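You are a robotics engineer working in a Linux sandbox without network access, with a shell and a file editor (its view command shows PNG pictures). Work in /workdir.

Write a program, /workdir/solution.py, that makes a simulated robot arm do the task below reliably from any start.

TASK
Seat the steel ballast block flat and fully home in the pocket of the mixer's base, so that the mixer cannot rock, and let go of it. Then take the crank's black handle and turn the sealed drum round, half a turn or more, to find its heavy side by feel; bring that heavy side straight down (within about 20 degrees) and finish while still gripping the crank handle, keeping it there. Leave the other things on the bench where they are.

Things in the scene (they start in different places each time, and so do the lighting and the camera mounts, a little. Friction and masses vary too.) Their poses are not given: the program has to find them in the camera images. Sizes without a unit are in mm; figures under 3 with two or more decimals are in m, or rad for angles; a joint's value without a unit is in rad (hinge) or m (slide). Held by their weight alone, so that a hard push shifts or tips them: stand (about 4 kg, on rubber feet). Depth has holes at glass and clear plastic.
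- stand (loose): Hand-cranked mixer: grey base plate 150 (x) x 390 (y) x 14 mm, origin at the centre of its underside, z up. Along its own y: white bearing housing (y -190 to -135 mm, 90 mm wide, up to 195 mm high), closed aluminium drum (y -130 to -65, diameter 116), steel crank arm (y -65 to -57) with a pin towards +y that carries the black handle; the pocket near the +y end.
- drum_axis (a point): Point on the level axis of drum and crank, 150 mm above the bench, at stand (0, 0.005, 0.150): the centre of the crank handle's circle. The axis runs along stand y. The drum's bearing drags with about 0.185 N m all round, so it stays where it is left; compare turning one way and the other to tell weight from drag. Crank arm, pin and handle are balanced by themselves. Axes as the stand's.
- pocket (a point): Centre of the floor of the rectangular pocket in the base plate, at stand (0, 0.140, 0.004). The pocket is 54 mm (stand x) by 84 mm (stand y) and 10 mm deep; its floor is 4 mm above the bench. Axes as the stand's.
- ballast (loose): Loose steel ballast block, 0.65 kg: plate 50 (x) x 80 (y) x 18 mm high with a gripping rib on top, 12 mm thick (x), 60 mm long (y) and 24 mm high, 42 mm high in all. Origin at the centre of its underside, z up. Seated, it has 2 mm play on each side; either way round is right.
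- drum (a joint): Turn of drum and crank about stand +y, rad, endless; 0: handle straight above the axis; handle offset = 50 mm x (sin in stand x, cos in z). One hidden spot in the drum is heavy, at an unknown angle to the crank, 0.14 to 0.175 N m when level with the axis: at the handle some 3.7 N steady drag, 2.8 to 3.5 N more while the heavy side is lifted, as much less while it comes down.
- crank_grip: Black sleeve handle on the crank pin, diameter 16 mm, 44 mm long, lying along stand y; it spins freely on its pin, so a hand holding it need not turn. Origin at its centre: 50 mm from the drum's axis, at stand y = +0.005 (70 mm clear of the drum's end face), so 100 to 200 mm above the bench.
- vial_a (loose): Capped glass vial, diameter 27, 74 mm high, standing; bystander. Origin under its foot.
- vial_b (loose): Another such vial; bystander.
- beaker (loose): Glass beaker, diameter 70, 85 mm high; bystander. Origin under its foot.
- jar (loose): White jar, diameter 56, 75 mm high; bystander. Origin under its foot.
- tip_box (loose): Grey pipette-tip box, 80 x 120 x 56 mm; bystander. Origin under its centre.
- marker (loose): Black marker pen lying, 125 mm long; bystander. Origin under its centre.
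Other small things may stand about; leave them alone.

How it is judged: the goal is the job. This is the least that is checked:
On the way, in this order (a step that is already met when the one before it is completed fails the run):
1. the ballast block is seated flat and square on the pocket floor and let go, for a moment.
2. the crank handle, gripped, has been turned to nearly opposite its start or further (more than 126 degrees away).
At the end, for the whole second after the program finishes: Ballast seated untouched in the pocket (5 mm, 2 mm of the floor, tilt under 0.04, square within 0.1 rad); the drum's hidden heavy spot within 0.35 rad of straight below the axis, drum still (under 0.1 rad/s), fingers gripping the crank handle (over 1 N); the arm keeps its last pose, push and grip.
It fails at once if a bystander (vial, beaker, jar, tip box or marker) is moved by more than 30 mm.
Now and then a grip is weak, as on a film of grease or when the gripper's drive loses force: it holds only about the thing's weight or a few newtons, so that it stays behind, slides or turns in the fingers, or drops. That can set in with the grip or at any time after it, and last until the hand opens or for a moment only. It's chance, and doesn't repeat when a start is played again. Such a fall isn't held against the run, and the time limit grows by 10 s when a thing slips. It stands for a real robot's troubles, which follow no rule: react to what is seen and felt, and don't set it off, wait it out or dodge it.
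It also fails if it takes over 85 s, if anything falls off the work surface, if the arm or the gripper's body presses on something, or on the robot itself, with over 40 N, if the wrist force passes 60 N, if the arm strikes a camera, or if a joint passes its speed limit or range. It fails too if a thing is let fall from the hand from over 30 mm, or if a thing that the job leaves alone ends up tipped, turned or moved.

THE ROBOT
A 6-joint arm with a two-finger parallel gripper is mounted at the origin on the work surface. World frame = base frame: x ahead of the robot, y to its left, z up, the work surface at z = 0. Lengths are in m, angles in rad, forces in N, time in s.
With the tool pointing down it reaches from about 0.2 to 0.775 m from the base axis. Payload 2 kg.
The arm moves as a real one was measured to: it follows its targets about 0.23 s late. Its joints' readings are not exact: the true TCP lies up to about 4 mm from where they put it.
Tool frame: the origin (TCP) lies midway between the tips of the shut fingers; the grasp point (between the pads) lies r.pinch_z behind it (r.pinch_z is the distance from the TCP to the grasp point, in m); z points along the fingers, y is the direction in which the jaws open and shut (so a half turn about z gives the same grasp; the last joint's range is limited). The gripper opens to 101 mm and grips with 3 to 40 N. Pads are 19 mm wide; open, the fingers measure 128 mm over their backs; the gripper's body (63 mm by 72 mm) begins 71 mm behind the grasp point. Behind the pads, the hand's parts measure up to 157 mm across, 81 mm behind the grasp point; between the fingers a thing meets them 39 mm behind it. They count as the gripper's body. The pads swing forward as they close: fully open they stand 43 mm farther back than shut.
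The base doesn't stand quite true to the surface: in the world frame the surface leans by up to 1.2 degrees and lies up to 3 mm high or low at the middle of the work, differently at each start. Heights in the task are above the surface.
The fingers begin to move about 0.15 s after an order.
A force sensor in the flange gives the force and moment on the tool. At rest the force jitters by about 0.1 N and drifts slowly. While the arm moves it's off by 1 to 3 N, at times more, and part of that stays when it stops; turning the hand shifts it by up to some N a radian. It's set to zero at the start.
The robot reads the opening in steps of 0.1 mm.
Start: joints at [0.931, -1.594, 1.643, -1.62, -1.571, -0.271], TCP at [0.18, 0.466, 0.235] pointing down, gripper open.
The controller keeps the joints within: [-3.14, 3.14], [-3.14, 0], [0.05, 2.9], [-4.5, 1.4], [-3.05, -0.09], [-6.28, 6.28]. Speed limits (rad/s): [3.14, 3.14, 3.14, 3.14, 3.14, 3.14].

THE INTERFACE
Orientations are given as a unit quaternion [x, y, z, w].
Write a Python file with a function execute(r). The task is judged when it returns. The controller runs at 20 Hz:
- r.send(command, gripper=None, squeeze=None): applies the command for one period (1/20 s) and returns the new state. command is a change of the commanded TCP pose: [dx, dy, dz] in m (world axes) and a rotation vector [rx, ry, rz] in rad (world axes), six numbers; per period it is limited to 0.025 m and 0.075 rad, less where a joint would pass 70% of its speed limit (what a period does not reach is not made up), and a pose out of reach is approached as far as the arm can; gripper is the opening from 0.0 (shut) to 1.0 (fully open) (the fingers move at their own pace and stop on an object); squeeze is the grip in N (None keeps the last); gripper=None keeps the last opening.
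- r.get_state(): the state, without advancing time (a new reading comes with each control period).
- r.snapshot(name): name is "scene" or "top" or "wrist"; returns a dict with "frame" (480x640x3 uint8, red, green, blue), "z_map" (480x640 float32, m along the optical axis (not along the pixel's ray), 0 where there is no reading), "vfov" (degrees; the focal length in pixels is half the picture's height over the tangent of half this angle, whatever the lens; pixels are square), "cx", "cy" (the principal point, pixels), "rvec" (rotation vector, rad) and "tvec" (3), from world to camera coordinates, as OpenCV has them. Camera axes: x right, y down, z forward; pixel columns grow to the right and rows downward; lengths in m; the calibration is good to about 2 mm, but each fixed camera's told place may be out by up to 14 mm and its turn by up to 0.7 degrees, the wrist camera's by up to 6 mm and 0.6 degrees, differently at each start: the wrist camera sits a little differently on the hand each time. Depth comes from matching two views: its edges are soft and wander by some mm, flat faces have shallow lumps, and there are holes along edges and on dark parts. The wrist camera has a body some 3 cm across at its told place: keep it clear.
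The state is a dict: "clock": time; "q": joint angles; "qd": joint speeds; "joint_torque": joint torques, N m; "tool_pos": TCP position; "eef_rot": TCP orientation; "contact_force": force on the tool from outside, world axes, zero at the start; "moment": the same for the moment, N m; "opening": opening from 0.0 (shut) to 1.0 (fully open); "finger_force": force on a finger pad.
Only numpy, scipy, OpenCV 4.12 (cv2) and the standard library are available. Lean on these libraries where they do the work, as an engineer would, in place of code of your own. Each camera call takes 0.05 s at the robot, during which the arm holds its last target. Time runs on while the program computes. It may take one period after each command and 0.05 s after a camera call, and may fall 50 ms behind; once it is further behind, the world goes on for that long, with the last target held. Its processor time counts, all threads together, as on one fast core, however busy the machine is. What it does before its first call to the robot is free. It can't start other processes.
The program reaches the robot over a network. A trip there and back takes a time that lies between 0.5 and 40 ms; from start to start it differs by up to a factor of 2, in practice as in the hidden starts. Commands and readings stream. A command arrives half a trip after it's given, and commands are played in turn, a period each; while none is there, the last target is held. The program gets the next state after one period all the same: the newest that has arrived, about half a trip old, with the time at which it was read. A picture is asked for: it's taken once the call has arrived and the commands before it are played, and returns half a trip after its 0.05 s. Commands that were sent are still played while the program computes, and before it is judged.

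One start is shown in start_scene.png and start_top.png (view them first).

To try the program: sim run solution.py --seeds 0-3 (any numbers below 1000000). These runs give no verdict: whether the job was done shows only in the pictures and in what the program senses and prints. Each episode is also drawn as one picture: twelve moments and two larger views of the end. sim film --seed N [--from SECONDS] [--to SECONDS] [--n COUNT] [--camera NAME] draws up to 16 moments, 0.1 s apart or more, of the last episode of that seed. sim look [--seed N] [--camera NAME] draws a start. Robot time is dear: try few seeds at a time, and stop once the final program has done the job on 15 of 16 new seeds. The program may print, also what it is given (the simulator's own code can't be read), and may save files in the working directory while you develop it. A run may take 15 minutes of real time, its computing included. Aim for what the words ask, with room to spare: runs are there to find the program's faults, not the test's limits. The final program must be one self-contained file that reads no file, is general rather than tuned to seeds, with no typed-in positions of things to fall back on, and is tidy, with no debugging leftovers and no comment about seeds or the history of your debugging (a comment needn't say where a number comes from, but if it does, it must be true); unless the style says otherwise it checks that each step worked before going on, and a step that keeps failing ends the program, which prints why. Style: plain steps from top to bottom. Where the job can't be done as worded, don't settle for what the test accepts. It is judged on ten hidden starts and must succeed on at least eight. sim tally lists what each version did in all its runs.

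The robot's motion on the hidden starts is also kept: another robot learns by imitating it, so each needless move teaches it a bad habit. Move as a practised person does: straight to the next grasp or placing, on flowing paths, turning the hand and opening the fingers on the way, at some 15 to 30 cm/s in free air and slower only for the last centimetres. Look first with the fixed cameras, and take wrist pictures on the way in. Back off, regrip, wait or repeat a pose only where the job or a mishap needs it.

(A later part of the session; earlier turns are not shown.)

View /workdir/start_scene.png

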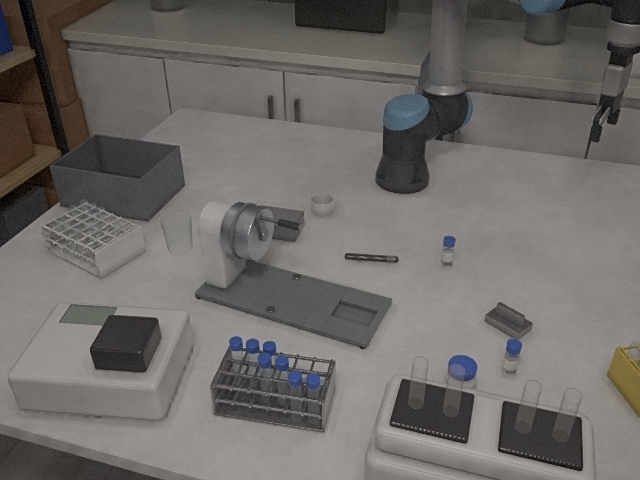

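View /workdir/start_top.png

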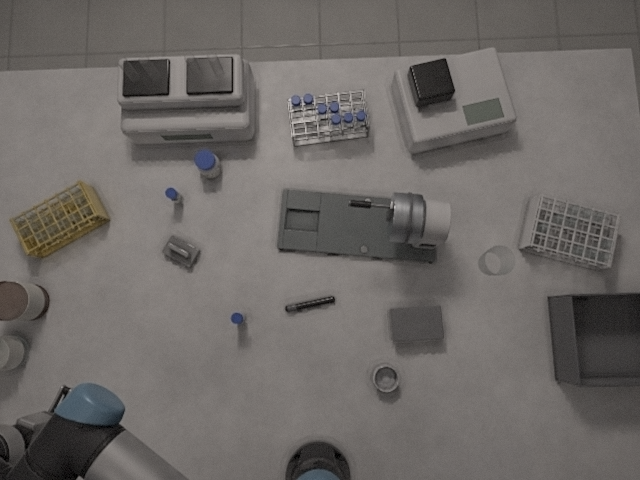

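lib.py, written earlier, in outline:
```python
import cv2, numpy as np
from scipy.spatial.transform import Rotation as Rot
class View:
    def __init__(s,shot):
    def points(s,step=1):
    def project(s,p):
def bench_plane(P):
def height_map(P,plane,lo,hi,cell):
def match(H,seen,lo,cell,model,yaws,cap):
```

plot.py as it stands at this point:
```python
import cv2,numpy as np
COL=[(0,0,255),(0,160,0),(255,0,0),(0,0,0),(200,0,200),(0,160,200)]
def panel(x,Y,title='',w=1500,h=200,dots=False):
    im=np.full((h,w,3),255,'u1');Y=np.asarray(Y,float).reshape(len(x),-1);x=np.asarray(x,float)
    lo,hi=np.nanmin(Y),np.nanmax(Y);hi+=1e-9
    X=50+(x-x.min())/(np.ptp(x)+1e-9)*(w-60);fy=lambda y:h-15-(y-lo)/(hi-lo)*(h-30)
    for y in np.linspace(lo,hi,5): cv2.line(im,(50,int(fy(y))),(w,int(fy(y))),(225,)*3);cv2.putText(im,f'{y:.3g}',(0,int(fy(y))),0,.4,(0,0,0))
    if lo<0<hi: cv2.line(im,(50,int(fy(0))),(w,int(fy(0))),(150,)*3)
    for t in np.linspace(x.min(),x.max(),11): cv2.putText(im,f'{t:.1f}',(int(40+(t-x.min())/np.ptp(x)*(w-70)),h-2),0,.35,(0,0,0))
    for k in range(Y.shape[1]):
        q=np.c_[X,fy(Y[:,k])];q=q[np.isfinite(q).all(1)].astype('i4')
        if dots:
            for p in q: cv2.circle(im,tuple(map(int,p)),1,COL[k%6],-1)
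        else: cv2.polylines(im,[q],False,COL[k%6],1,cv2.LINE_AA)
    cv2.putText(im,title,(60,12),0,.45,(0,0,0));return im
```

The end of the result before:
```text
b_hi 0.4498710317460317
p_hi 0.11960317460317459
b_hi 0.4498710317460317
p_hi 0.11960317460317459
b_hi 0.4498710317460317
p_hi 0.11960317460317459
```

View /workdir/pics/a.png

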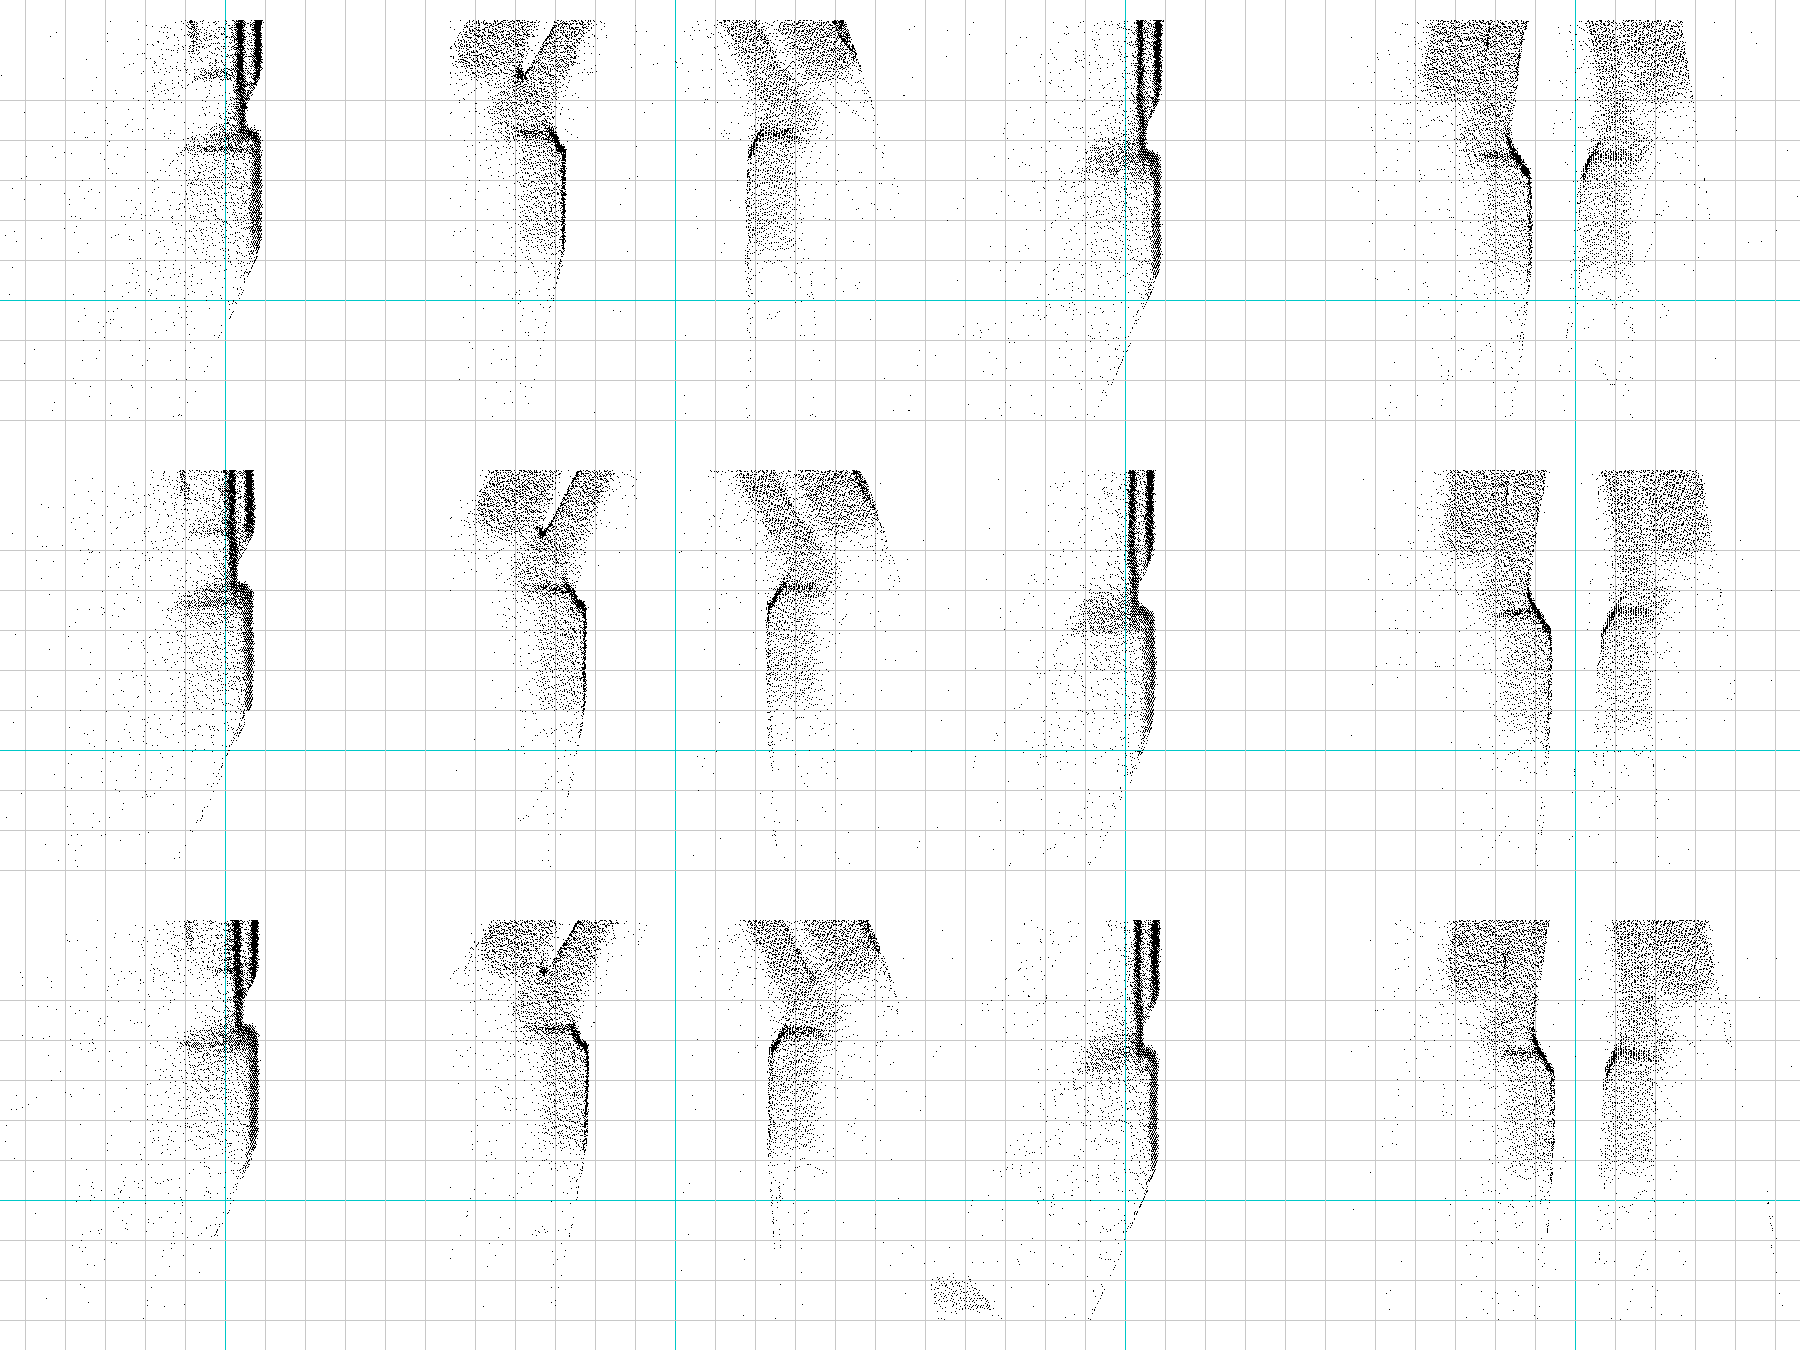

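```bash
cd /workdir; cat > v5.py <<'E'
import pickle,glob,time;from lib import *
from scipy.optimize import least_squares
np.set_printoptions(precision=2,suppress=True)
def box(p,c,h):
    q=np.abs(p-c)-h; return np.linalg.norm(np.maximum(q,0),axis=1)+np.minimum(q.max(1),0)
def bal(p): return np.minimum(box(p,(0,0,.009),(.025,.04,.009)),box(p,(0,0,.021),(.006,.03,.021)))
def sta(p): return np.minimum(np.maximum(box(p,(0,0,-.036),(.075,.195,.05)),-box(p,(0,.14,.054),(.027,.042,.05))),p[:,2])
def fit(P,o,R,sdf,sel,free,passes):
    for band,scale,n in passes:
        p=(P-o)@R; p=p[sel(p,band)]; p=p[::max(1,len(p)//n)]
        def full(x): v=np.zeros(6);v[free]=x;return v
        def res(x): v=full(x);return sdf((p-v[:3])@Rot.from_rotvec(v[3:]).as_matrix())
        s=least_squares(res,np.zeros(len(free)),loss='cauchy',f_scale=scale,x_scale=np.array([1,1,1,20,20,20])[free]*1e-3,max_nfev=12,ftol=1e-4)
        v=full(s.x);o=o+R@v[:3];R=R@Rot.from_rotvec(v[3:]).as_matrix()
    return o,R,np.mean(np.abs(s.fun)<.0015),len(p)
def selS(p,b):
    e=np.minimum(np.abs(np.maximum(np.abs(p[:,0])-.075,p[:,1]-.195)),np.abs(np.maximum(np.abs(p[:,0])-.027,np.abs(p[:,1]-.14)-.042)))
    return (e<b)&(p[:,2]<.02)&(p[:,1]>0)
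def selB(p,b): return (bal(p)<b)&(p[:,2]>.004)
def frame(pl,xy,yaw):
    n=np.r_[-pl[:2],1];n/=np.linalg.norm(n);x=np.array([np.cos(yaw),np.sin(yaw),0]);x-=n*(n@x);x/=np.linalg.norm(x)
    return np.r_[xy,pl@[*xy,1]],np.c_[x,np.cross(n,x),n]
for f in sorted(glob.glob('data/e1*')):
    d=pickle.load(open(f,'rb'));S=d['shots']
    for k in('b_move','b_hi','b_lo','p_move','p_hi','p_lo','h'):
        t=time.process_time();P=View(S[k]).points(1 if k[0]!='b' else 2);pl=bench_plane(P);t1=time.process_time()-t
        if k[0]=='b':
            o,R=frame(pl,d['b'][1],d['b'][2]);P=P[(np.abs(P-o)<.08).all(1)];o,R,q,n=fit(P,o,R,bal,selB,[0,1,2,3,4,5],[(.02,.005,500),(.005,.001,2500)])
        else:
            o,R=frame(pl,d['st'][1],d['st'][2]);P=P[(np.abs(P-o-R@[0,.11,0])<(.15,.15,.04)).all(1)];o,R,q,n=fit(P,o,R,sta,selS,[0,1,5],[(.025,.005,1000),(.004,.001,4000)]);o=o+R@[0,.14,0]
        print(k,o*1000,Rot.from_matrix(R).as_euler('xyz',degrees=True),round(q,2),n,round(t1,3),round(time.process_time()-t,3))
    L=d['log'];g=lambda k:np.array([l[k] for l in L]);tg=g('tag')
    for T in(5,10):
        i=np.flatnonzero(tg==f'c{T}_-1')[20:];Rs=Rot.from_euler('z',d['st'][2]);z=lambda k:(lambda p:p[:,2]+1j*p[:,0])(Rs.inv().apply(g(k)[i]-np.r_[d['st'][1],.15]))
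        q=z('tool_pos')/z('cmd');print(T,np.abs(q).mean()*50,np.abs(q).std()*50,np.angle(q).mean()/(2*np.pi/T))
i=np.flatnonzero(tg=='c5_1')[0];print(np.linalg.norm(np.diff(g('tool_pos')[i-1:i+14],axis=0),axis=1)/.00314,np.diff(g('clock')[i-1:i+14]))
print(g('opening')[:30])
E
OMP_NUM_THREADS=1 OPENBLAS_NUM_THREADS=1 python3 v5.py
```

```text
b_move [461.67 318.23   2.78] [-0.55  0.73 -8.09] 0.92 1356 0.007 0.032
b_hi [462.39 317.05   2.67] [-0.33  0.76 -7.54] 0.93 1581 0.004 0.032
b_lo [462.16 317.5    2.62] [-0.21  0.77 -7.36] 0.94 2060 0.005 0.031
p_move [542.7  125.11   1.73] [ 0.    0.89 15.57] 0.91 6265 0.025 0.056
p_hi [543.17 124.57   1.71] [-0.06  0.88 15.4 ] 0.9 7881 0.01 0.055
p_lo [543.15 124.64   1.63] [-0.04  0.88 15.62] 0.91 4826 0.013 0.056
h [543.04 123.82   1.37] [-0.05  0.89 15.31] 0.84 5534 0.01 0.054
5 49.303092706460724 0.06314165168984641 0.2213686301929887
10 49.82501028895353 0.015197597749826283 0.2220282920452186
b_move [497.09 342.8    5.51] [ -0.97   0.23 143.62] 0.9 1602 0.005 0.029
b_hi [496.98 343.58   4.79] [ -0.9    0.32 144.24] 0.92 1772 0.003 0.027
b_lo [496.62 343.93   4.64] [ -0.91   0.22 143.72] 0.95 2425 0.003 0.03
p_move [597.21  33.71   1.36] [  0.8   -0.51 -14.07] 0.92 6370 0.011 0.048
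p_hi [598.35  33.32   1.06] [  0.83  -0.55 -14.33] 0.91 4258 0.011 0.043
p_lo [598.25  33.28   0.96] [  0.82  -0.54 -14.14] 0.93 5298 0.011 0.053
h [599.81  32.93   1.31] [  0.84  -0.52 -14.53] 0.85 5785 0.01 0.054
5 49.30993765693792 0.06810460217221931 0.2213485765496369
10 49.82660052214718 0.018853903474778295 0.22202200794037436
b_move [522.59 360.76   9.04] [ 0.51  0.22 17.84] 0.93 1258 0.003 0.022
b_hi [523.23 360.37   9.25] [ 0.61  0.05 17.97] 0.93 1837 0.003 0.027
b_lo [523.26 360.8    9.29] [ 0.46  0.27 18.69] 0.95 2545 0.003 0.028
p_move [634.09  28.68   5.63] [  0.43   0.45 -16.54] 0.91 4888 0.013 0.043
p_hi [633.43  28.93   5.66] [  0.5    0.45 -16.6 ] 0.91 4247 0.009 0.04
p_lo [633.63  28.87   5.67] [  0.51   0.43 -16.62] 0.93 5388 0.009 0.045
h [632.41  28.74   5.54] [  0.51   0.47 -16.92] 0.86 5865 0.008 0.047
5 49.31227098442175 0.06330368654769067 0.2213553017894192
10 49.826688005946444 0.015499562528297608 0.22202480450770054
[0.   0.06 0.24 0.45 0.61 0.73 0.82 0.87 0.92 0.94 0.96 0.97 0.98 0.98] [0.05 0.05 0.05 0.05 0.05 0.05 0.05 0.05 0.05 0.05 0.05 0.05 0.05 0.05]
[1.   1.   1.   0.97 0.94 0.89 0.84 0.78 0.71 0.64 0.56 0.47 0.45 0.45
 0.45 0.45 0.45 0.45 0.45 0.45 0.45 0.45 0.45 0.45 0.45 0.45 0.45 0.45
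 0.45 0.45]
```

```bash
cd /workdir; cat > v6.py <<'E'
import pickle;from lib import *
np.set_printoptions(precision=1,suppress=True)
row=[]
for i in range(6):
    d=pickle.load(open(f'data/s{i}.pkl','rb'));st=d['state'];P=Rot.from_quat(st['eef_rot']).inv().apply(View(d['wrist']).points()-st['tool_pos'])*1000
    pad=P[(P[:,2]>-68)&(P[:,2]<-52)&(np.abs(P[:,0])<20)&(np.abs(P[:,1])<80)]
    x=np.percentile(pad[:,0],75);l=np.percentile(pad[pad[:,1]<0,1],80);r=np.percentile(pad[pad[:,1]>0,1],20);y=(l+r)/2
    sh=P[(np.abs(np.abs(P[:,1]-y)-57.5)<2.5)&(P[:,0]<x-3)&(P[:,0]>x-12)&(P[:,2]>-92)&(P[:,2]<-66)]
    print(np.array([x,y,l-y,np.median(sh[:,2])]),len(pad),len(sh),np.percentile(sh[:,2],[20,80]))
    if i<4:
      ims=[]
      for a,o in((0,0),(1,50)):
            im=np.full((450,450,3),255,'u1')
            for g in range(-50,51,10): cv2.line(im,(225+g*4,0),(225+g*4,450),(200,200,200 if g else 0));cv2.line(im,(0,300+g*4),(450,300+g*4),(200,200,200 if g else 0))
            u=(225+(P[:,a]-o)*4).astype(int);v=(300+(P[:,2]+50)*4).astype(int);m=(u>=0)&(u<450)&(v>=0)&(v<450);im[v[m],u[m]]=0;ims.append(im)
      row.append(np.vstack(ims))
cv2.imwrite('pics/a.png',np.hstack(row))
E
python3 v6.py
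```

View /workdir/pics/a.png

```text
[  6.1   0.  -50.4 -82.4] 3303 758 [-85.1 -79.6]
[  8.1  -4.6 -50.5 -83.1] 3399 687 [-86.3 -80.1]
[ 10.9  -0.5 -50.5 -84.6] 3402 795 [-87.4 -81.2]
[  7.3   1.1 -50.5 -84.6] 3333 727 [-87.  -81.6]
[ 14.3   0.7 -50.5 -78.5] 3113 636 [-81.5 -75.5]
[ 11.4  -0.6 -50.2 -78. ] 3050 506 [-80.4 -75.3]
```

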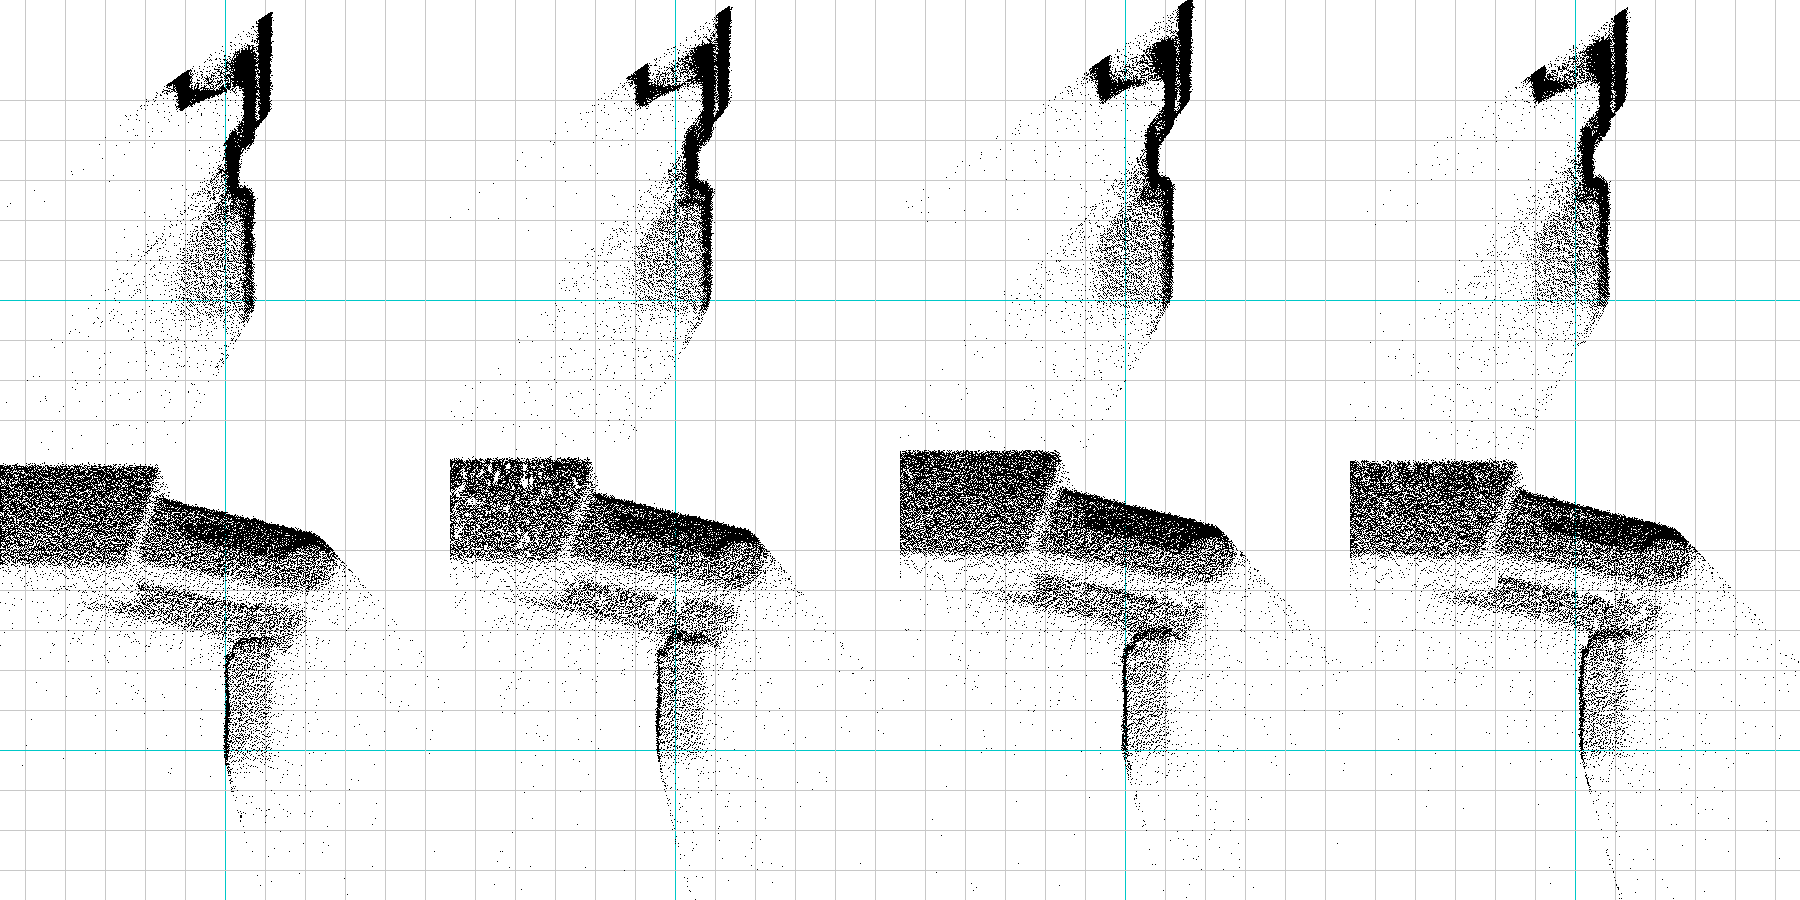

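```bash
cd /workdir; cat > solution.py <<'E'
"""Seat the ballast in the mixer's pocket, then crank the drum's heavy side down.

Poses are 4x4 matrices; lengths are in m, angles in rad, forces in N.
"""
import cv2
import numpy as np
from scipy.optimize import least_squares
from scipy.spatial.transform import Rotation

cv2.setNumThreads(1)

DT = 0.05                       # control period
ARM_LAG = 0.135                 # first-order part of the arm's delay
MAX_OPENING = 0.101
OPEN = 0.042 / MAX_OPENING      # opening on the way to the rib or the handle
TRIES = 5

PLATE_TOP = 0.014
POCKET = (0.0, 0.140, 0.004)    # stand frame
AXIS = (0.0, 0.005, 0.150)      # stand frame
CRANK_RADIUS = 0.050
CRANK_SPEED = 1.3               # rad/s
TIP_HEIGHT = 0.023              # finger tips above the ballast's underside

# Height templates: rectangles (x0, x1, y0, y1, height) drawn in turn; nan is "any height".
STAND_TEMPLATE = [(-.095, .095, -.215, .215, 0), (-.075, .075, -.195, .195, .014),
                  (-.027, .027, .098, .182, .004), (-.065, .065, -.2, .04, np.nan),
                  (-.045, .045, -.19, -.065, .195)]
BALLAST_TEMPLATE = [(-.045, .045, -.06, .06, 0), (-.025, .025, -.04, .04, .018),
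                    (-.006, .006, -.03, .03, .042)]

# The tool in a thing's frame: pointing down, jaws along its x, camera on its +y side.
HAND = np.array([[0, 1, 0, 0], [1, 0, 0, 0], [0, 0, -1, 0], [0, 0, 0, 1.0]])


class Failure(Exception):
    """A step could not be done."""


# ---------------------------------------------------------------- geometry

def pose(position=(0, 0, 0), rotvec=(0, 0, 0)):
    T = np.eye(4)
    T[:3, :3] = Rotation.from_rotvec(rotvec).as_matrix()
    T[:3, 3] = position
    return T


def rotvec_of(T):
    return Rotation.from_matrix(T[:3, :3]).as_rotvec()


def inv(T):
    return np.linalg.inv(T)


def into(T, points):
    """Points expressed in the frame T."""
    return (points - T[:3, 3]) @ T[:3, :3]


def raised(T, height):
    return pose((0, 0, height)) @ T


def wrap(angle):
    return (angle + np.pi) % (2 * np.pi) - np.pi


def radial(angle):
    """Direction from the drum's axis to the handle, in the stand frame."""
    return np.array([np.sin(angle), 0, np.cos(angle)])


def box_distance(p, centre, half):
    q = np.abs(p - centre) - half
    return np.linalg.norm(np.maximum(q, 0), axis=1) + np.minimum(q.max(axis=1), 0)


def ballast_distance(p):
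    return np.minimum(box_distance(p, (0, 0, .009), (.025, .040, .009)),
                      box_distance(p, (0, 0, .021), (.006, .030, .021)))


def base_distance(p):
    """Signed distance to the mixer's base plate and the bench around it."""
    plate = box_distance(p, (0, 0, PLATE_TOP - .05), (.075, .195, .05))
    pocket = box_distance(p, np.add(POCKET, (0, 0, .05)), (.027, .042, .05))
    return np.minimum(np.maximum(plate, -pocket), p[:, 2])


def handle_distance(p):
    return np.maximum(np.hypot(p[:, 0], p[:, 2]) - .008, np.abs(p[:, 1]) - .022)


# ---------------------------------------------------------------- seeing

def camera_pose(shot):
    return inv(pose(shot["tvec"], shot["rvec"]))


def point_cloud(shot, camera, step=1):
    """The depth picture as points in the frame in which the pose `camera` is given."""
    focal = shot["z_map"].shape[0] / 2 / np.tan(np.radians(shot["vfov"]) / 2)
    depth = shot["z_map"][::step, ::step]
    v, u = np.nonzero(depth)
    z = depth[v, u]
    rays = np.c_[(u * step - shot["cx"]) / focal * z, (v * step - shot["cy"]) / focal * z, z]
    return rays @ camera[:3, :3].T + camera[:3, 3]


def thin(points, count):
    return points[::max(1, len(points) // count)]


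def find_bench(points):
    """A frame whose xy plane is the bench as these points show it."""
    points = thin(points, 6000)
    points = points[np.abs(points[:, 2]) < .06]
    if len(points) < 100:
        raise Failure("the bench is not in view")
    design = np.c_[points[:, :2], np.ones(len(points))]
    plane = np.array([0, 0, np.percentile(points[:, 2], 30)])
    for tolerance in (.02, .012, .008, .005, .004, .003):
        near = np.abs(points[:, 2] - design @ plane) < tolerance
        plane = np.linalg.lstsq(design[near], points[near, 2], rcond=None)[0]
    return pose((0, 0, plane[2]), (plane[1], -plane[0], 0))


def laid_on(bench, T):
    """The pose T moved and levelled to stand on the bench."""
    local = inv(bench) @ T
    return bench @ pose((local[0, 3], local[1, 3], 0), (0, 0, np.arctan2(local[1, 0], local[0, 0])))


def match(points, template, low, high, cell, yaws, cap):
    """Best level pose of a height template within the rectangle low..high, and its rms error."""
    shape = np.ceil((np.array(high) - low) / cell).astype(int)
    cells = np.round((points[:, :2] - low) / cell).astype(int)
    inside = ((cells >= 0) & (cells < shape)).all(axis=1)
    index = np.ravel_multi_index(cells[inside].T, shape)
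    count = np.bincount(index, minlength=shape.prod())
    height = np.minimum(np.bincount(index, points[inside, 2], shape.prod()) / np.maximum(count, 1), cap)
    layers = np.stack([height ** 2, height, count > 0], axis=1).reshape(*shape, 3).astype(np.float32)
    reach = int(np.hypot(template[0][1], template[0][3]) / cell) + 1
    layers = cv2.copyMakeBorder(layers, reach, reach, reach, reach, cv2.BORDER_CONSTANT)
    gx, gy = np.mgrid[-reach:reach + 1, -reach:reach + 1] * cell
    unseen = .009 ** 2          # cost of a cell without depth
    best_cost, best = np.inf, None
    for yaw in yaws:
        x, y = gx * np.cos(yaw) + gy * np.sin(yaw), gy * np.cos(yaw) - gx * np.sin(yaw)
        model = np.full(x.shape, np.nan)
        for x0, x1, y0, y1, h in template:
            model[(x >= x0) & (x <= x1) & (y >= y0) & (y <= y1)] = h
        weight = np.isfinite(model) / np.isfinite(model).sum()
        model = np.minimum(np.nan_to_num(model), cap)
        kernel = np.dstack([weight, -2 * model * weight, (model ** 2 - unseen) * weight])
        cost = cv2.matchTemplate(layers, kernel.astype(np.float32), cv2.TM_CCORR) + unseen
        where = np.array(np.unravel_index(cost.argmin(), cost.shape))
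        if cost.min() < best_cost:
            best_cost, best = cost.min(), pose((*(low + where * cell), 0), (0, 0, yaw))
    return best, np.sqrt(max(best_cost, 0))


def fit(points, T, distance, useful, free, bands):
    """Refine the pose T so that the points lie on a shape, in ever narrower bands.

    `free` lists the coordinates (x, y, z, rx, ry, rz) that may change. Returns the pose
    and the share of the points used that lie on the shape.
    """
    def moved(values):
        change = np.zeros(6)
        change[free] = values
        return pose(change[:3], change[3:])

    for band in bands:
        local = into(T, points)
        local = thin(local[useful(local, band)], 800 if band > .008 else 2500)
        if len(local) < 40:
            return T, 0.0
        result = least_squares(lambda values: distance(into(moved(values), local)), np.zeros(len(free)),
                               loss="cauchy", f_scale=band / 4, ftol=1e-3, max_nfev=12,
                               x_scale=np.array([.001, .001, .001, .02, .02, .02])[free])
        T = T @ moved(result.x)
    return T, np.mean(np.abs(result.fun) < .002)


def fit_stand(points, guess, bands=(.02, .004)):
    """The stand's pose from the edges of its plate and pocket."""
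    def near_edge(p, band):
        outer = np.maximum(np.abs(p[:, 0]) - .075, p[:, 1] - .195)
        inner = np.maximum(np.abs(p[:, 0]) - .027, np.abs(p[:, 1] - POCKET[1]) - .042)
        return np.minimum(np.abs(outer), np.abs(inner)) < band

    guess = laid_on(find_bench(points), guess)
    p = into(guess, points)
    points = points[(np.abs(p[:, 0]) < .11) & (np.abs(p[:, 1] - .1) < .13) & (p[:, 2] < .018)]
    return fit(points, guess, base_distance, near_edge, [0, 1, 5], bands)


def fit_ballast(points, guess, bands=(.02, .005)):
    points = points[np.linalg.norm(points - guess[:3, 3], axis=1) < .08]
    return fit(points, guess, ballast_distance, lambda p, band: ballast_distance(p) < band,
               [0, 1, 2, 3, 4, 5], bands)


def find_ballast(points, stand, guess, radius):
    """The ballast lying within `radius` of a guess, its +y towards the stand's; or None."""
    stand = laid_on(find_bench(points), stand)
    centre = into(stand, guess[:3, 3])[:2]
    p = into(stand, points)
    p = p[(np.abs(p[:, :2] - centre) < radius + .06).all(axis=1) & (p[:, 2] < .075)]
    support = PLATE_TOP * (np.abs(p[:, :2]) < (.075, .195)).all(axis=1)
    above = np.c_[p[:, :2], np.maximum(p[:, 2] - support, 0)]
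    found, _ = match(above, BALLAST_TEMPLATE, centre - radius - .06, centre + radius + .06, .004,
                     np.radians(np.arange(-90, 90, 10)), .06)
    rib = p[(np.abs(into(found, p)[:, :2]) < (.006, .025)).all(axis=1)]
    if len(rib) < 20:
        return None
    found = raised(found, np.percentile(rib[:, 2], 70) - .042)
    found, share = fit_ballast(p[base_distance(p) > .004], found, (.012, .005))
    return stand @ found if share > .7 else None


def handle_angle(points, stand):
    """The crank's rough angle from the points on its handle, or None."""
    p = into(stand @ pose(AXIS), points)
    p = p[(np.abs(p[:, 1]) < .022) & (np.abs(np.hypot(p[:, 0], p[:, 2]) - CRANK_RADIUS) < .025)]
    angles = np.radians(np.arange(-180, 180, 3))
    gap = np.hypot(p[:, :1] - CRANK_RADIUS * np.sin(angles),
                   p[:, 2:] - CRANK_RADIUS * np.cos(angles) - .005)
    votes = np.exp(-(gap / .010) ** 2).sum(axis=0)
    return angles[votes.argmax()] if votes.max() > 8 else None


def handle_pose(stand, angle):
    return stand @ pose(AXIS + CRANK_RADIUS * radial(angle))


def fit_handle(points, guess):
    points = points[np.linalg.norm(points - guess[:3, 3], axis=1) < .05]
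    return fit(points, guess, handle_distance, lambda p, band: (handle_distance(p) < band) & (p[:, 1] > -.02),
               [0, 1, 2], (.015, .004))


def wrist_mount(shot, tool):
    """The wrist camera's pose in the tool frame, corrected by where it sees the fully open pads."""
    mount = inv(tool) @ camera_pose(shot)
    x, y, z = point_cloud(shot, mount).T
    pads = (np.abs(z + .060) < .008) & (np.abs(x) < .02) & (np.abs(y) < .08)
    if min(np.sum(pads & (y < 0)), np.sum(pads & (y > 0))) < 100:
        raise Failure("the wrist camera does not see the fingers")
    front = np.percentile(x[pads], 75)
    middle = (np.percentile(y[pads & (y < 0)], 80) + np.percentile(y[pads & (y > 0)], 20)) / 2
    backs = (np.abs(np.abs(y - middle) - .0575) < .0025) & (np.abs(x - front + .0075) < .0045) \
        & (np.abs(z + .080) < .013)
    return pose((.0095 - front, -middle, -.082 - np.median(z[backs]))) @ mount


# ---------------------------------------------------------------- moving

class Arm:
    """Moves the tool by smooth strokes that may overlap, and takes the wrist pictures."""

    def __init__(self, r):
        self.r = r
        self.state = r.get_state()
        self.home = pose(rotvec=rotvec_of(self.tool))
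        self.target = self.goal = self.coordinates(self.tool)
        self.sent = self.tool
        self.strokes = []
        self.opening, self.squeeze = 1.0, None
        shot = r.snapshot("wrist")
        self.told_mount = inv(self.tool) @ camera_pose(shot)
        self.mount = wrist_mount(shot, self.tool)

    @property
    def tool(self):
        return pose(self.state["tool_pos"], Rotation.from_quat(self.state["eef_rot"]).as_rotvec())

    @property
    def force(self):
        return np.asarray(self.state["contact_force"])

    @property
    def gap(self):
        return self.state["opening"] * MAX_OPENING

    def coordinates(self, T):
        return np.r_[T[:3, 3], rotvec_of(T @ self.home.T)]

    def send(self, target):
        """One period towards a target, commanded a little ahead to make up for the arm's lag."""
        lead = target + (target - self.target) * ARM_LAG / DT
        wanted = pose(lead[:3], lead[3:]) @ self.home
        move, turn = wanted[:3, 3] - self.sent[:3, 3], rotvec_of(wanted @ inv(self.sent))
        move *= min(1, .024 / (np.linalg.norm(move) + 1e-12))
        turn *= min(1, .072 / (np.linalg.norm(turn) + 1e-12))
        self.state = self.r.send(np.r_[move, turn], gripper=self.opening, squeeze=self.squeeze)
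        self.sent = pose(self.sent[:3, 3] + move, rotvec_of(pose(rotvec=turn) @ self.sent))
        self.target = target

    def steer(self, T):
        """One period with T as the target, in place of any strokes."""
        self.strokes, self.goal = [], self.coordinates(T)
        self.send(self.goal)

    def stop(self):
        """Drop all strokes and stay where the tool is now."""
        self.target = self.coordinates(self.tool)
        self.steer(self.tool)

    def stroke(self, T, least, speed=.22, delay=0.0):
        """Add a minimum-jerk stroke from the last goal to T; returns its duration."""
        change = self.coordinates(T) - self.goal
        duration = max(least, np.linalg.norm(change[:3]) / speed, np.linalg.norm(change[3:]) / .75)
        self.goal = self.goal + change
        self.strokes.append([change, duration, -delay])
        return duration

    def play(self, seconds=None, until=None):
        """Play the strokes for a time or to their end; True if `until` cut that short."""
        if seconds is None:
            seconds = max((duration - time for _, duration, time in self.strokes), default=0)
        for _ in range(int(np.ceil(seconds / DT - 1e-6))):
            target = self.goal.copy()
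            for stroke in self.strokes:
                stroke[2] += DT
                u = np.clip(stroke[2] / stroke[1], 0, 1)
                target -= stroke[0] * (1 - u ** 3 * (10 - 15 * u + 6 * u * u))
            self.strokes = [s for s in self.strokes if s[2] < s[1]]
            self.send(target)
            if until is not None and until():
                return True
        return False

    def look(self, step=2):
        """A wrist picture: its points without the hand's own, and the tool's pose when it was taken."""
        shot = self.r.snapshot("wrist")
        tool = camera_pose(shot) @ inv(self.told_mount)
        p = point_cloud(shot, self.mount, step)
        p = p[(p[:, 2] > .002) | ((p[:, 2] > -.03) & (np.abs(p[:, 0]) > .013))]
        return p @ tool[:3, :3].T + tool[:3, 3], tool

    def grip(self, width, squeeze):
        """Close the fingers; True if they hold something of this width."""
        self.opening, self.squeeze = 0.0, squeeze
        self.play(1.5, until=lambda: self.state["finger_force"] > .7 * squeeze or self.gap < width - .004)
        return self.holds(width)

    def holds(self, width):
        return abs(self.gap - width) < .004 and self.state["finger_force"] > 1

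    def release(self):
        self.opening = OPEN
        self.play(1.0, until=lambda: self.gap > .024)


# ---------------------------------------------------------------- the steps

def survey(r):
    """Rough poses of stand and ballast, the crank's angle and all points, from the top camera."""
    shot = r.snapshot("top")
    points = point_cloud(shot, camera_pose(shot))
    low, high = np.array([.15, -.55]), np.array([.85, .55])
    points = points[((points[:, :2] > low) & (points[:, :2] < high)).all(axis=1)]
    bench = find_bench(points)
    level = into(bench, points)
    stand, error = match(level, STAND_TEMPLATE, low, high, .008, np.radians(np.arange(0, 360, 8)), .03)
    if error > .0089:
        raise Failure("the mixer is not to be seen")
    stand, _ = fit_stand(points, bench @ stand, (.02, .012))
    ballast, error = match(level, BALLAST_TEMPLATE, low, high, .005, np.radians(np.arange(0, 180, 12)), .06)
    if error > .0085:
        raise Failure("the ballast is not to be seen")
    ballast = bench @ ballast
    if ballast[:3, 1] @ stand[:3, 1] < 0:
        ballast = ballast @ pose(rotvec=(0, 0, np.pi))
    return stand, ballast, handle_angle(points, stand), level


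def carry_height(level, start, end):
    """Height above the bench at which the ballast clears whatever stands between two poses."""
    way = end[:2, 3] - start[:2, 3]
    offset = level[:, :2] - start[:2, 3]
    along = np.clip(offset @ way / (way @ way + 1e-9), 0, 1)
    beside = np.linalg.norm(offset - along[:, None] * way, axis=1)
    heights = np.sort(level[(beside < .055) & (np.linalg.norm(offset, axis=1) > .07), 2])
    return max(PLATE_TOP, heights[-15] if len(heights) > 15 else 0) + .016


def grasp_pose(ballast):
    return ballast @ pose((0, 0, TIP_HEIGHT)) @ HAND


def pick_ballast(arm, ballast):
    """Come down on the rib and grip it; True if it is held."""
    grasp = grasp_pose(ballast)
    duration = arm.stroke(raised(grasp, arm.goal[2] - grasp[2, 3]), .45, speed=.15)
    arm.stroke(grasp, .8, delay=duration - .45)
    free = arm.force[2]
    if arm.play(until=lambda: arm.force[2] - free > 12):
        arm.stop()
        return False
    return arm.grip(.012, 40)


def seat_ballast(arm, stand, ballast, height):
    """Carry the held ballast to the pocket and lower it until it rests; returns the stand's pose."""
    def lost():
        return not arm.holds(.012)

    start = arm.tool
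    lift = max(height - into(stand, ballast[:3, 3])[2], .015)
    duration = arm.stroke(raised(start, lift), .55, speed=.12)
    hover = stand @ pose((0, POCKET[1], height))
    duration = .55 * duration + arm.stroke(grasp_pose(hover), .7, speed=.19, delay=.55 * duration)
    if arm.play(duration - .15, until=lost):
        print("the ballast slipped from the fingers")
        return stand

    # One picture shows both the plate and how the ballast sits in the hand.
    points, tool = arm.look(step=1)
    held, held_share = fit_ballast(points, tool @ inv(grasp_pose(np.eye(4))), (.012, .004))
    arm.play(DT)
    seen, stand_share = fit_stand(points, stand)
    if stand_share < .7:
        raise Failure("the base plate is not where the top camera showed it")
    stand = seen
    in_hand = inv(held) @ tool if held_share > .6 else grasp_pose(np.eye(4))
    seated = stand @ pose(POCKET) @ in_hand
    print("DBG hand", held_share, stand_share, in_hand[:3, 3] * 1000, np.degrees(rotvec_of(in_hand @ HAND)))

    arm.stroke(raised(seated, height - POCKET[2]), .35, speed=.06)
    arm.stroke(raised(seated, .013), .55, speed=.08, delay=.1)
    if arm.play(max(d - t for _, d, t in arm.strokes) - .15, until=lost):
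        print("the ballast slipped from the fingers")
        return stand
    hanging = arm.force[2]
    arm.stroke(raised(seated, -.003), 1.1)
    arm.play(until=lambda: arm.force[2] - hanging > 5 or lost())
    print("DBG touch", into(stand, arm.tool[:3, 3]) * 1000 - into(stand, seated[:3, 3]) * 1000)
    return stand


def is_seated(stand, ballast):
    local = inv(stand @ pose(POCKET)) @ ballast
    print("DBG seated", local[:3, 3] * 1000, np.degrees(rotvec_of(local)))
    return np.abs(local[:2, 3]).max() < .005 and abs(local[2, 3]) < .002 \
        and np.linalg.norm(rotvec_of(local)[:2]) < .04


def load_ballast(arm, stand, ballast, level):
    """Step 1: bring the ballast home in the pocket; returns the stand's pose."""
    arm.opening = OPEN
    arm.play(arm.stroke(raised(grasp_pose(ballast), .075), 1.0) - .3)
    points, _ = arm.look()
    guess = laid_on(find_bench(points), ballast)
    seen, share = fit_ballast(points[into(guess, points)[:, 2] > .005], guess, (.03, .012, .005))
    if share < .7:
        seen = find_ballast(points, stand, ballast, .06)
    if seen is None:
        raise Failure("the wrist camera does not find the ballast")
    seen = laid_on(guess, seen)
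    height = carry_height(level, ballast, stand @ pose(POCKET))
    stand = laid_on(guess, pose(seen[:3, 3] - ballast[:3, 3]) @ stand)
    ballast = seen

    for _ in range(TRIES):
        if pick_ballast(arm, ballast):
            stand = seat_ballast(arm, stand, ballast, height)
        arm.stop()
        guess = arm.tool @ inv(grasp_pose(np.eye(4)))
        arm.release()
        arm.stroke(raised(arm.tool, .08), .7)
        arm.play(.35)
        points, _ = arm.look()
        loose = points[base_distance(into(stand, points)) > .004]
        ballast, share = fit_ballast(loose, guess, (.008, .004))
        if share > .7 and is_seated(stand, ballast):
            return stand
        arm.play()
        ballast = find_ballast(arm.look()[0], stand, guess, .09)
        if ballast is None:
            raise Failure("the ballast is lost or has fallen over")
        if is_seated(stand, ballast):
            return stand
        print("the ballast is not seated: taking it again")
    raise Failure("the ballast would not seat")


def take_handle(arm, stand, angle):
    """Grip the handle from above, coming from its free end; returns the stand's pose and the crank's angle."""
    reach = pose((0, 0, -arm.r.pinch_z)) @ HAND
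    for attempt in range(TRIES):
        view = handle_pose(stand, angle or 0.0) @ pose((0, .045, .04)) @ reach
        arm.play(arm.stroke(view, .8) - .2)
        points, _ = arm.look()
        seen, share = fit_stand(points, stand, (.006, .004))
        print("DBG stand", share, (inv(stand) @ seen)[:3, 3] * 1000, np.degrees(rotvec_of(inv(stand) @ seen)))
        stand = seen if share > .7 else stand
        print("DBG angle", angle)
        angle = handle_angle(points, stand)
        if angle is None:
            continue
        handle, share = fit_handle(points, handle_pose(stand, angle))
        x, y, z = into(stand @ pose(AXIS), handle[:3, 3])
        print("DBG handle", angle, share, np.array([x, y, z, np.hypot(x, z)]) * 1000)
        if share < .6 or abs(np.hypot(x, z) - CRANK_RADIUS) > .006:
            continue
        angle = np.arctan2(x, z)
        handle = handle_pose(stand, angle)
        duration = arm.stroke(handle @ pose((0, .045, .04)) @ reach, .35, speed=.08)
        arm.stroke(handle @ reach, .8, delay=duration - .35)
        arm.play()
        arm.opening, arm.squeeze = 0.0, 30
        rest = []
        for _ in range(5):
            arm.play(DT)
            rest.append(arm.force)
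        if arm.grip(.016, 30):
            return stand, angle, np.mean(rest, axis=0)
        arm.release()
    raise Failure("the crank handle could not be gripped")


class Crank:
    """Turns the gripped handle, giving way across its circle, and records the force along it."""

    def __init__(self, arm, stand, angle, tare):
        self.arm, self.stand, self.angle, self.tare = arm, stand, angle, tare
        self.centre = into(stand, arm.goal[:3]) - CRANK_RADIUS * radial(angle)
        self.samples = []

    def turn(self, by):
        arm, goal, way, speed = self.arm, self.angle + by, np.sign(by), 0.0
        while (goal - self.angle) * way > 1e-4:
            x, _, z = into(self.stand, arm.tool[:3, 3]) - self.centre
            actual = np.arctan2(x, z)
            force = (arm.force - self.tare) @ self.stand[:3, :3]
            tangent = radial(actual + np.pi / 2)
            across = force - tangent * (force @ tangent)
            self.centre += np.clip(across, -20, 20) * .0003 * DT
            left = (goal - self.angle) * way
            speed = min(speed + 2.5 * DT, CRANK_SPEED, np.sqrt(2 * 2.0 * left))
            self.angle += way * min(speed * DT, left)
            arm.steer(self.stand @ pose(self.centre + CRANK_RADIUS * radial(self.angle)) @ HAND)
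            if speed > .5:
                self.samples.append((actual, way, force @ tangent))
            if not arm.holds(.016) or np.linalg.norm(force) > 35:
                return False
        return True


def heavy_down_angle(samples):
    angle, way, force = np.array(samples).T
    design = np.c_[np.sin(angle), np.cos(angle), -way]
    result = least_squares(lambda k: design @ k - force, np.zeros(3), loss="soft_l1", f_scale=1.0)
    a, b, drag = result.x
    print("DBG fit", np.hypot(a, b), drag, np.pi - np.arctan2(b, a), np.std(result.fun))
    return np.pi - np.arctan2(b, a)


def execute(r):
    try:
        arm = Arm(r)
        stand, ballast, angle, level = survey(r)
        stand = load_ballast(arm, stand, ballast, level)
        stand, angle, tare = take_handle(arm, stand, angle)
        crank = Crank(arm, stand, angle, tare)
        print(crank.turn(2 * np.pi))
        down = heavy_down_angle(crank.samples)
        crank.samples = []
        print(crank.turn(-2 * np.pi))
        down = heavy_down_angle(crank.samples)
        print(crank.turn(wrap(down - crank.angle)))
        arm.play(.3)
        arm.look()
    except Failure as failure:
        print("stopped:", failure)
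E
cat > wrap.py <<'E'

# ---- development wrapper
import pickle as _pk, os as _os, time as _tm
np.set_printoptions(precision=2,suppress=True)
_execute=execute
class _R:
    def __init__(s,r): s.r=r;s.pinch_z=r.pinch_z;s.log=[];s.shots=[];s.last=r.get_state();s.mem={}
    def get_state(s): return s.r.get_state()
    def send(s,c,gripper=None,squeeze=None):
        c,gripper,squeeze=_fault(s,np.array(c),gripper,squeeze)
        st=s.r.send(c,gripper=gripper,squeeze=squeeze);s.last=st;s.log.append(dict(st,cmd=np.array(c),g=gripper));return st
    def snapshot(s,n):
        sh=s.r.snapshot(n);s.shots.append(dict(sh,name=n,state=s.r.get_state()));return sh
def _fault(s,c,g,q): return c,g,q
def execute(r):
    w=_R(r)
    try: _execute(w)
    finally:
        key=int(abs(w.shots[1]['tvec'][0])*1e6)%100000
        print('log',key,'t=%.1f'%w.last['clock'])
        import threading
        _pk.dump(dict(log=w.log,shots=w.shots),open(f'data/r{key}.pkl','wb'))
E
cat > go.sh <<'E'
cat solution.py wrap.py $2 > dev.py; sim run dev.py --seeds $1
E
cat > pl.py <<'E'
import pickle,sys;from plot import *
ims=[]
for k in sys.argv[1:]:
    L=pickle.load(open(f'data/r{k}.pkl','rb'))['log'];g=lambda k:np.array([l[k] for l in L]);t=g('clock')
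    sp=np.r_[0,np.linalg.norm(np.diff(g('tool_pos'),axis=0),axis=1)/np.maximum(np.diff(t),1e-3)]
    ims+=[panel(t,g('contact_force'),k+' F',h=240),panel(t,np.c_[g('opening')*101,g('finger_force')].clip(0,50),'gap,ff',h=130),panel(t,np.c_[sp,g('tool_pos')[:,2]],'speed,z',h=130)]
cv2.imwrite('pics/a.png',np.vstack(ims))
E
sh go.sh 0-2
```

```text
seed 0: ran (23.27 s, 0.34 s of it while the program computed)
  peaks (forces smoothed over 0.04 s; joint_speed as a share of its limit): {'wrist_N': 15.85, 'joint_speed': 0.38}
  printed:
    DBG hand 0.9792618629173989 0.9495798319327731 [ 0.68 -0.08 23.18] [ 0.19 -0.18 -0.06]
    DBG touch [-0.48 -0.05  0.19]
    DBG seated [ 0.18 -0.07  0.33] [ 0.09 -0.1   0.1 ]
    DBG stand 0.8924012158054712 [-0.42 -0.5  -0.2 ] [-0.01  0.02  0.14]
    DBG angle 0.10471975511965978
    DBG handle 0.05235987755982989 0.9787985865724381 [ 4.59  3.61 50.32 50.53]
    True
    DBG fit 3.4146940948400366 4.265470166920574 1.6803835376629417 0.5065123005710148
    True
    DBG fit 3.310402793901845 4.339414144234753 1.645575771293327 0.4723024575320065
    True
    log 38524 t=21.9
seed 1: ran (22.35 s, 0.33 s of it while the program computed)
  peaks (forces smoothed over 0.04 s; joint_speed as a share of its limit): {'wrist_N': 17.67, 'joint_speed': 0.42}
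  printed:
    DBG hand 0.974579305406373 0.9426424050632911 [ 0.85  0.1  23.29] [0.21 0.13 0.28]
    DBG touch [-0.49  0.15  0.25]
    DBG seated [ 0.38 -0.15  0.23] [-0.02 -0.2   0.28]
    DBG stand 0.8914868105515588 [-0.44 -0.49 -0.33] [-0.04  0.01 -0.11]
    DBG angle 0.05235987755982989
    DBG handle 0.0 0.9715639810426541 [ 2.77  3.27 50.25 50.33]
    True
    DBG fit 3.231653352664678 4.260647634252429 4.794316740608939 0.48580093575894956
    True
    DBG fit 3.294142590764317 4.363420005842959 4.650409611782452 0.5036132998976036
    True
    log 3596 t=21.0
seed 2: ran (24.05 s, 0.33 s of it while the program computed)
  peaks (forces smoothed over 0.04 s; joint_speed as a share of its limit): {'wrist_N': 15.47, 'joint_speed': 0.33}
  printed:
    DBG hand 0.979219832300401 0.9402027027027027 [ 0.15  0.19 23.51] [0.01 0.25 0.14]
    DBG touch [-0.51 -0.04  0.2 ]
    DBG seated [ 0.42 -0.07  0.24] [ 0.04 -0.07 -0.01]
    DBG stand 0.8973134328358209 [ 2.14 -0.23  0.49] [-0.01  0.01  0.05]
    DBG angle -0.3665191429188092
    DBG handle -0.3141592653589793 0.967479674796748 [-15.56   3.63  47.34  49.83]
    True
    DBG fit 3.32977949125918 4.273450238929586 2.604094121443653 0.4758662422665406
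    True
    DBG fit 3.197014641144397 4.378548520178075 2.6514950096763545 0.4638083052497087
    True
    log 52601 t=22.7
seed 0 drawn, picture: /workdir/pics/film_12_0.png
seed 1 drawn, picture: /workdir/pics/film_12_1.png
seed 2 drawn, picture: /workdir/pics/film_12_2.png
3 run
```

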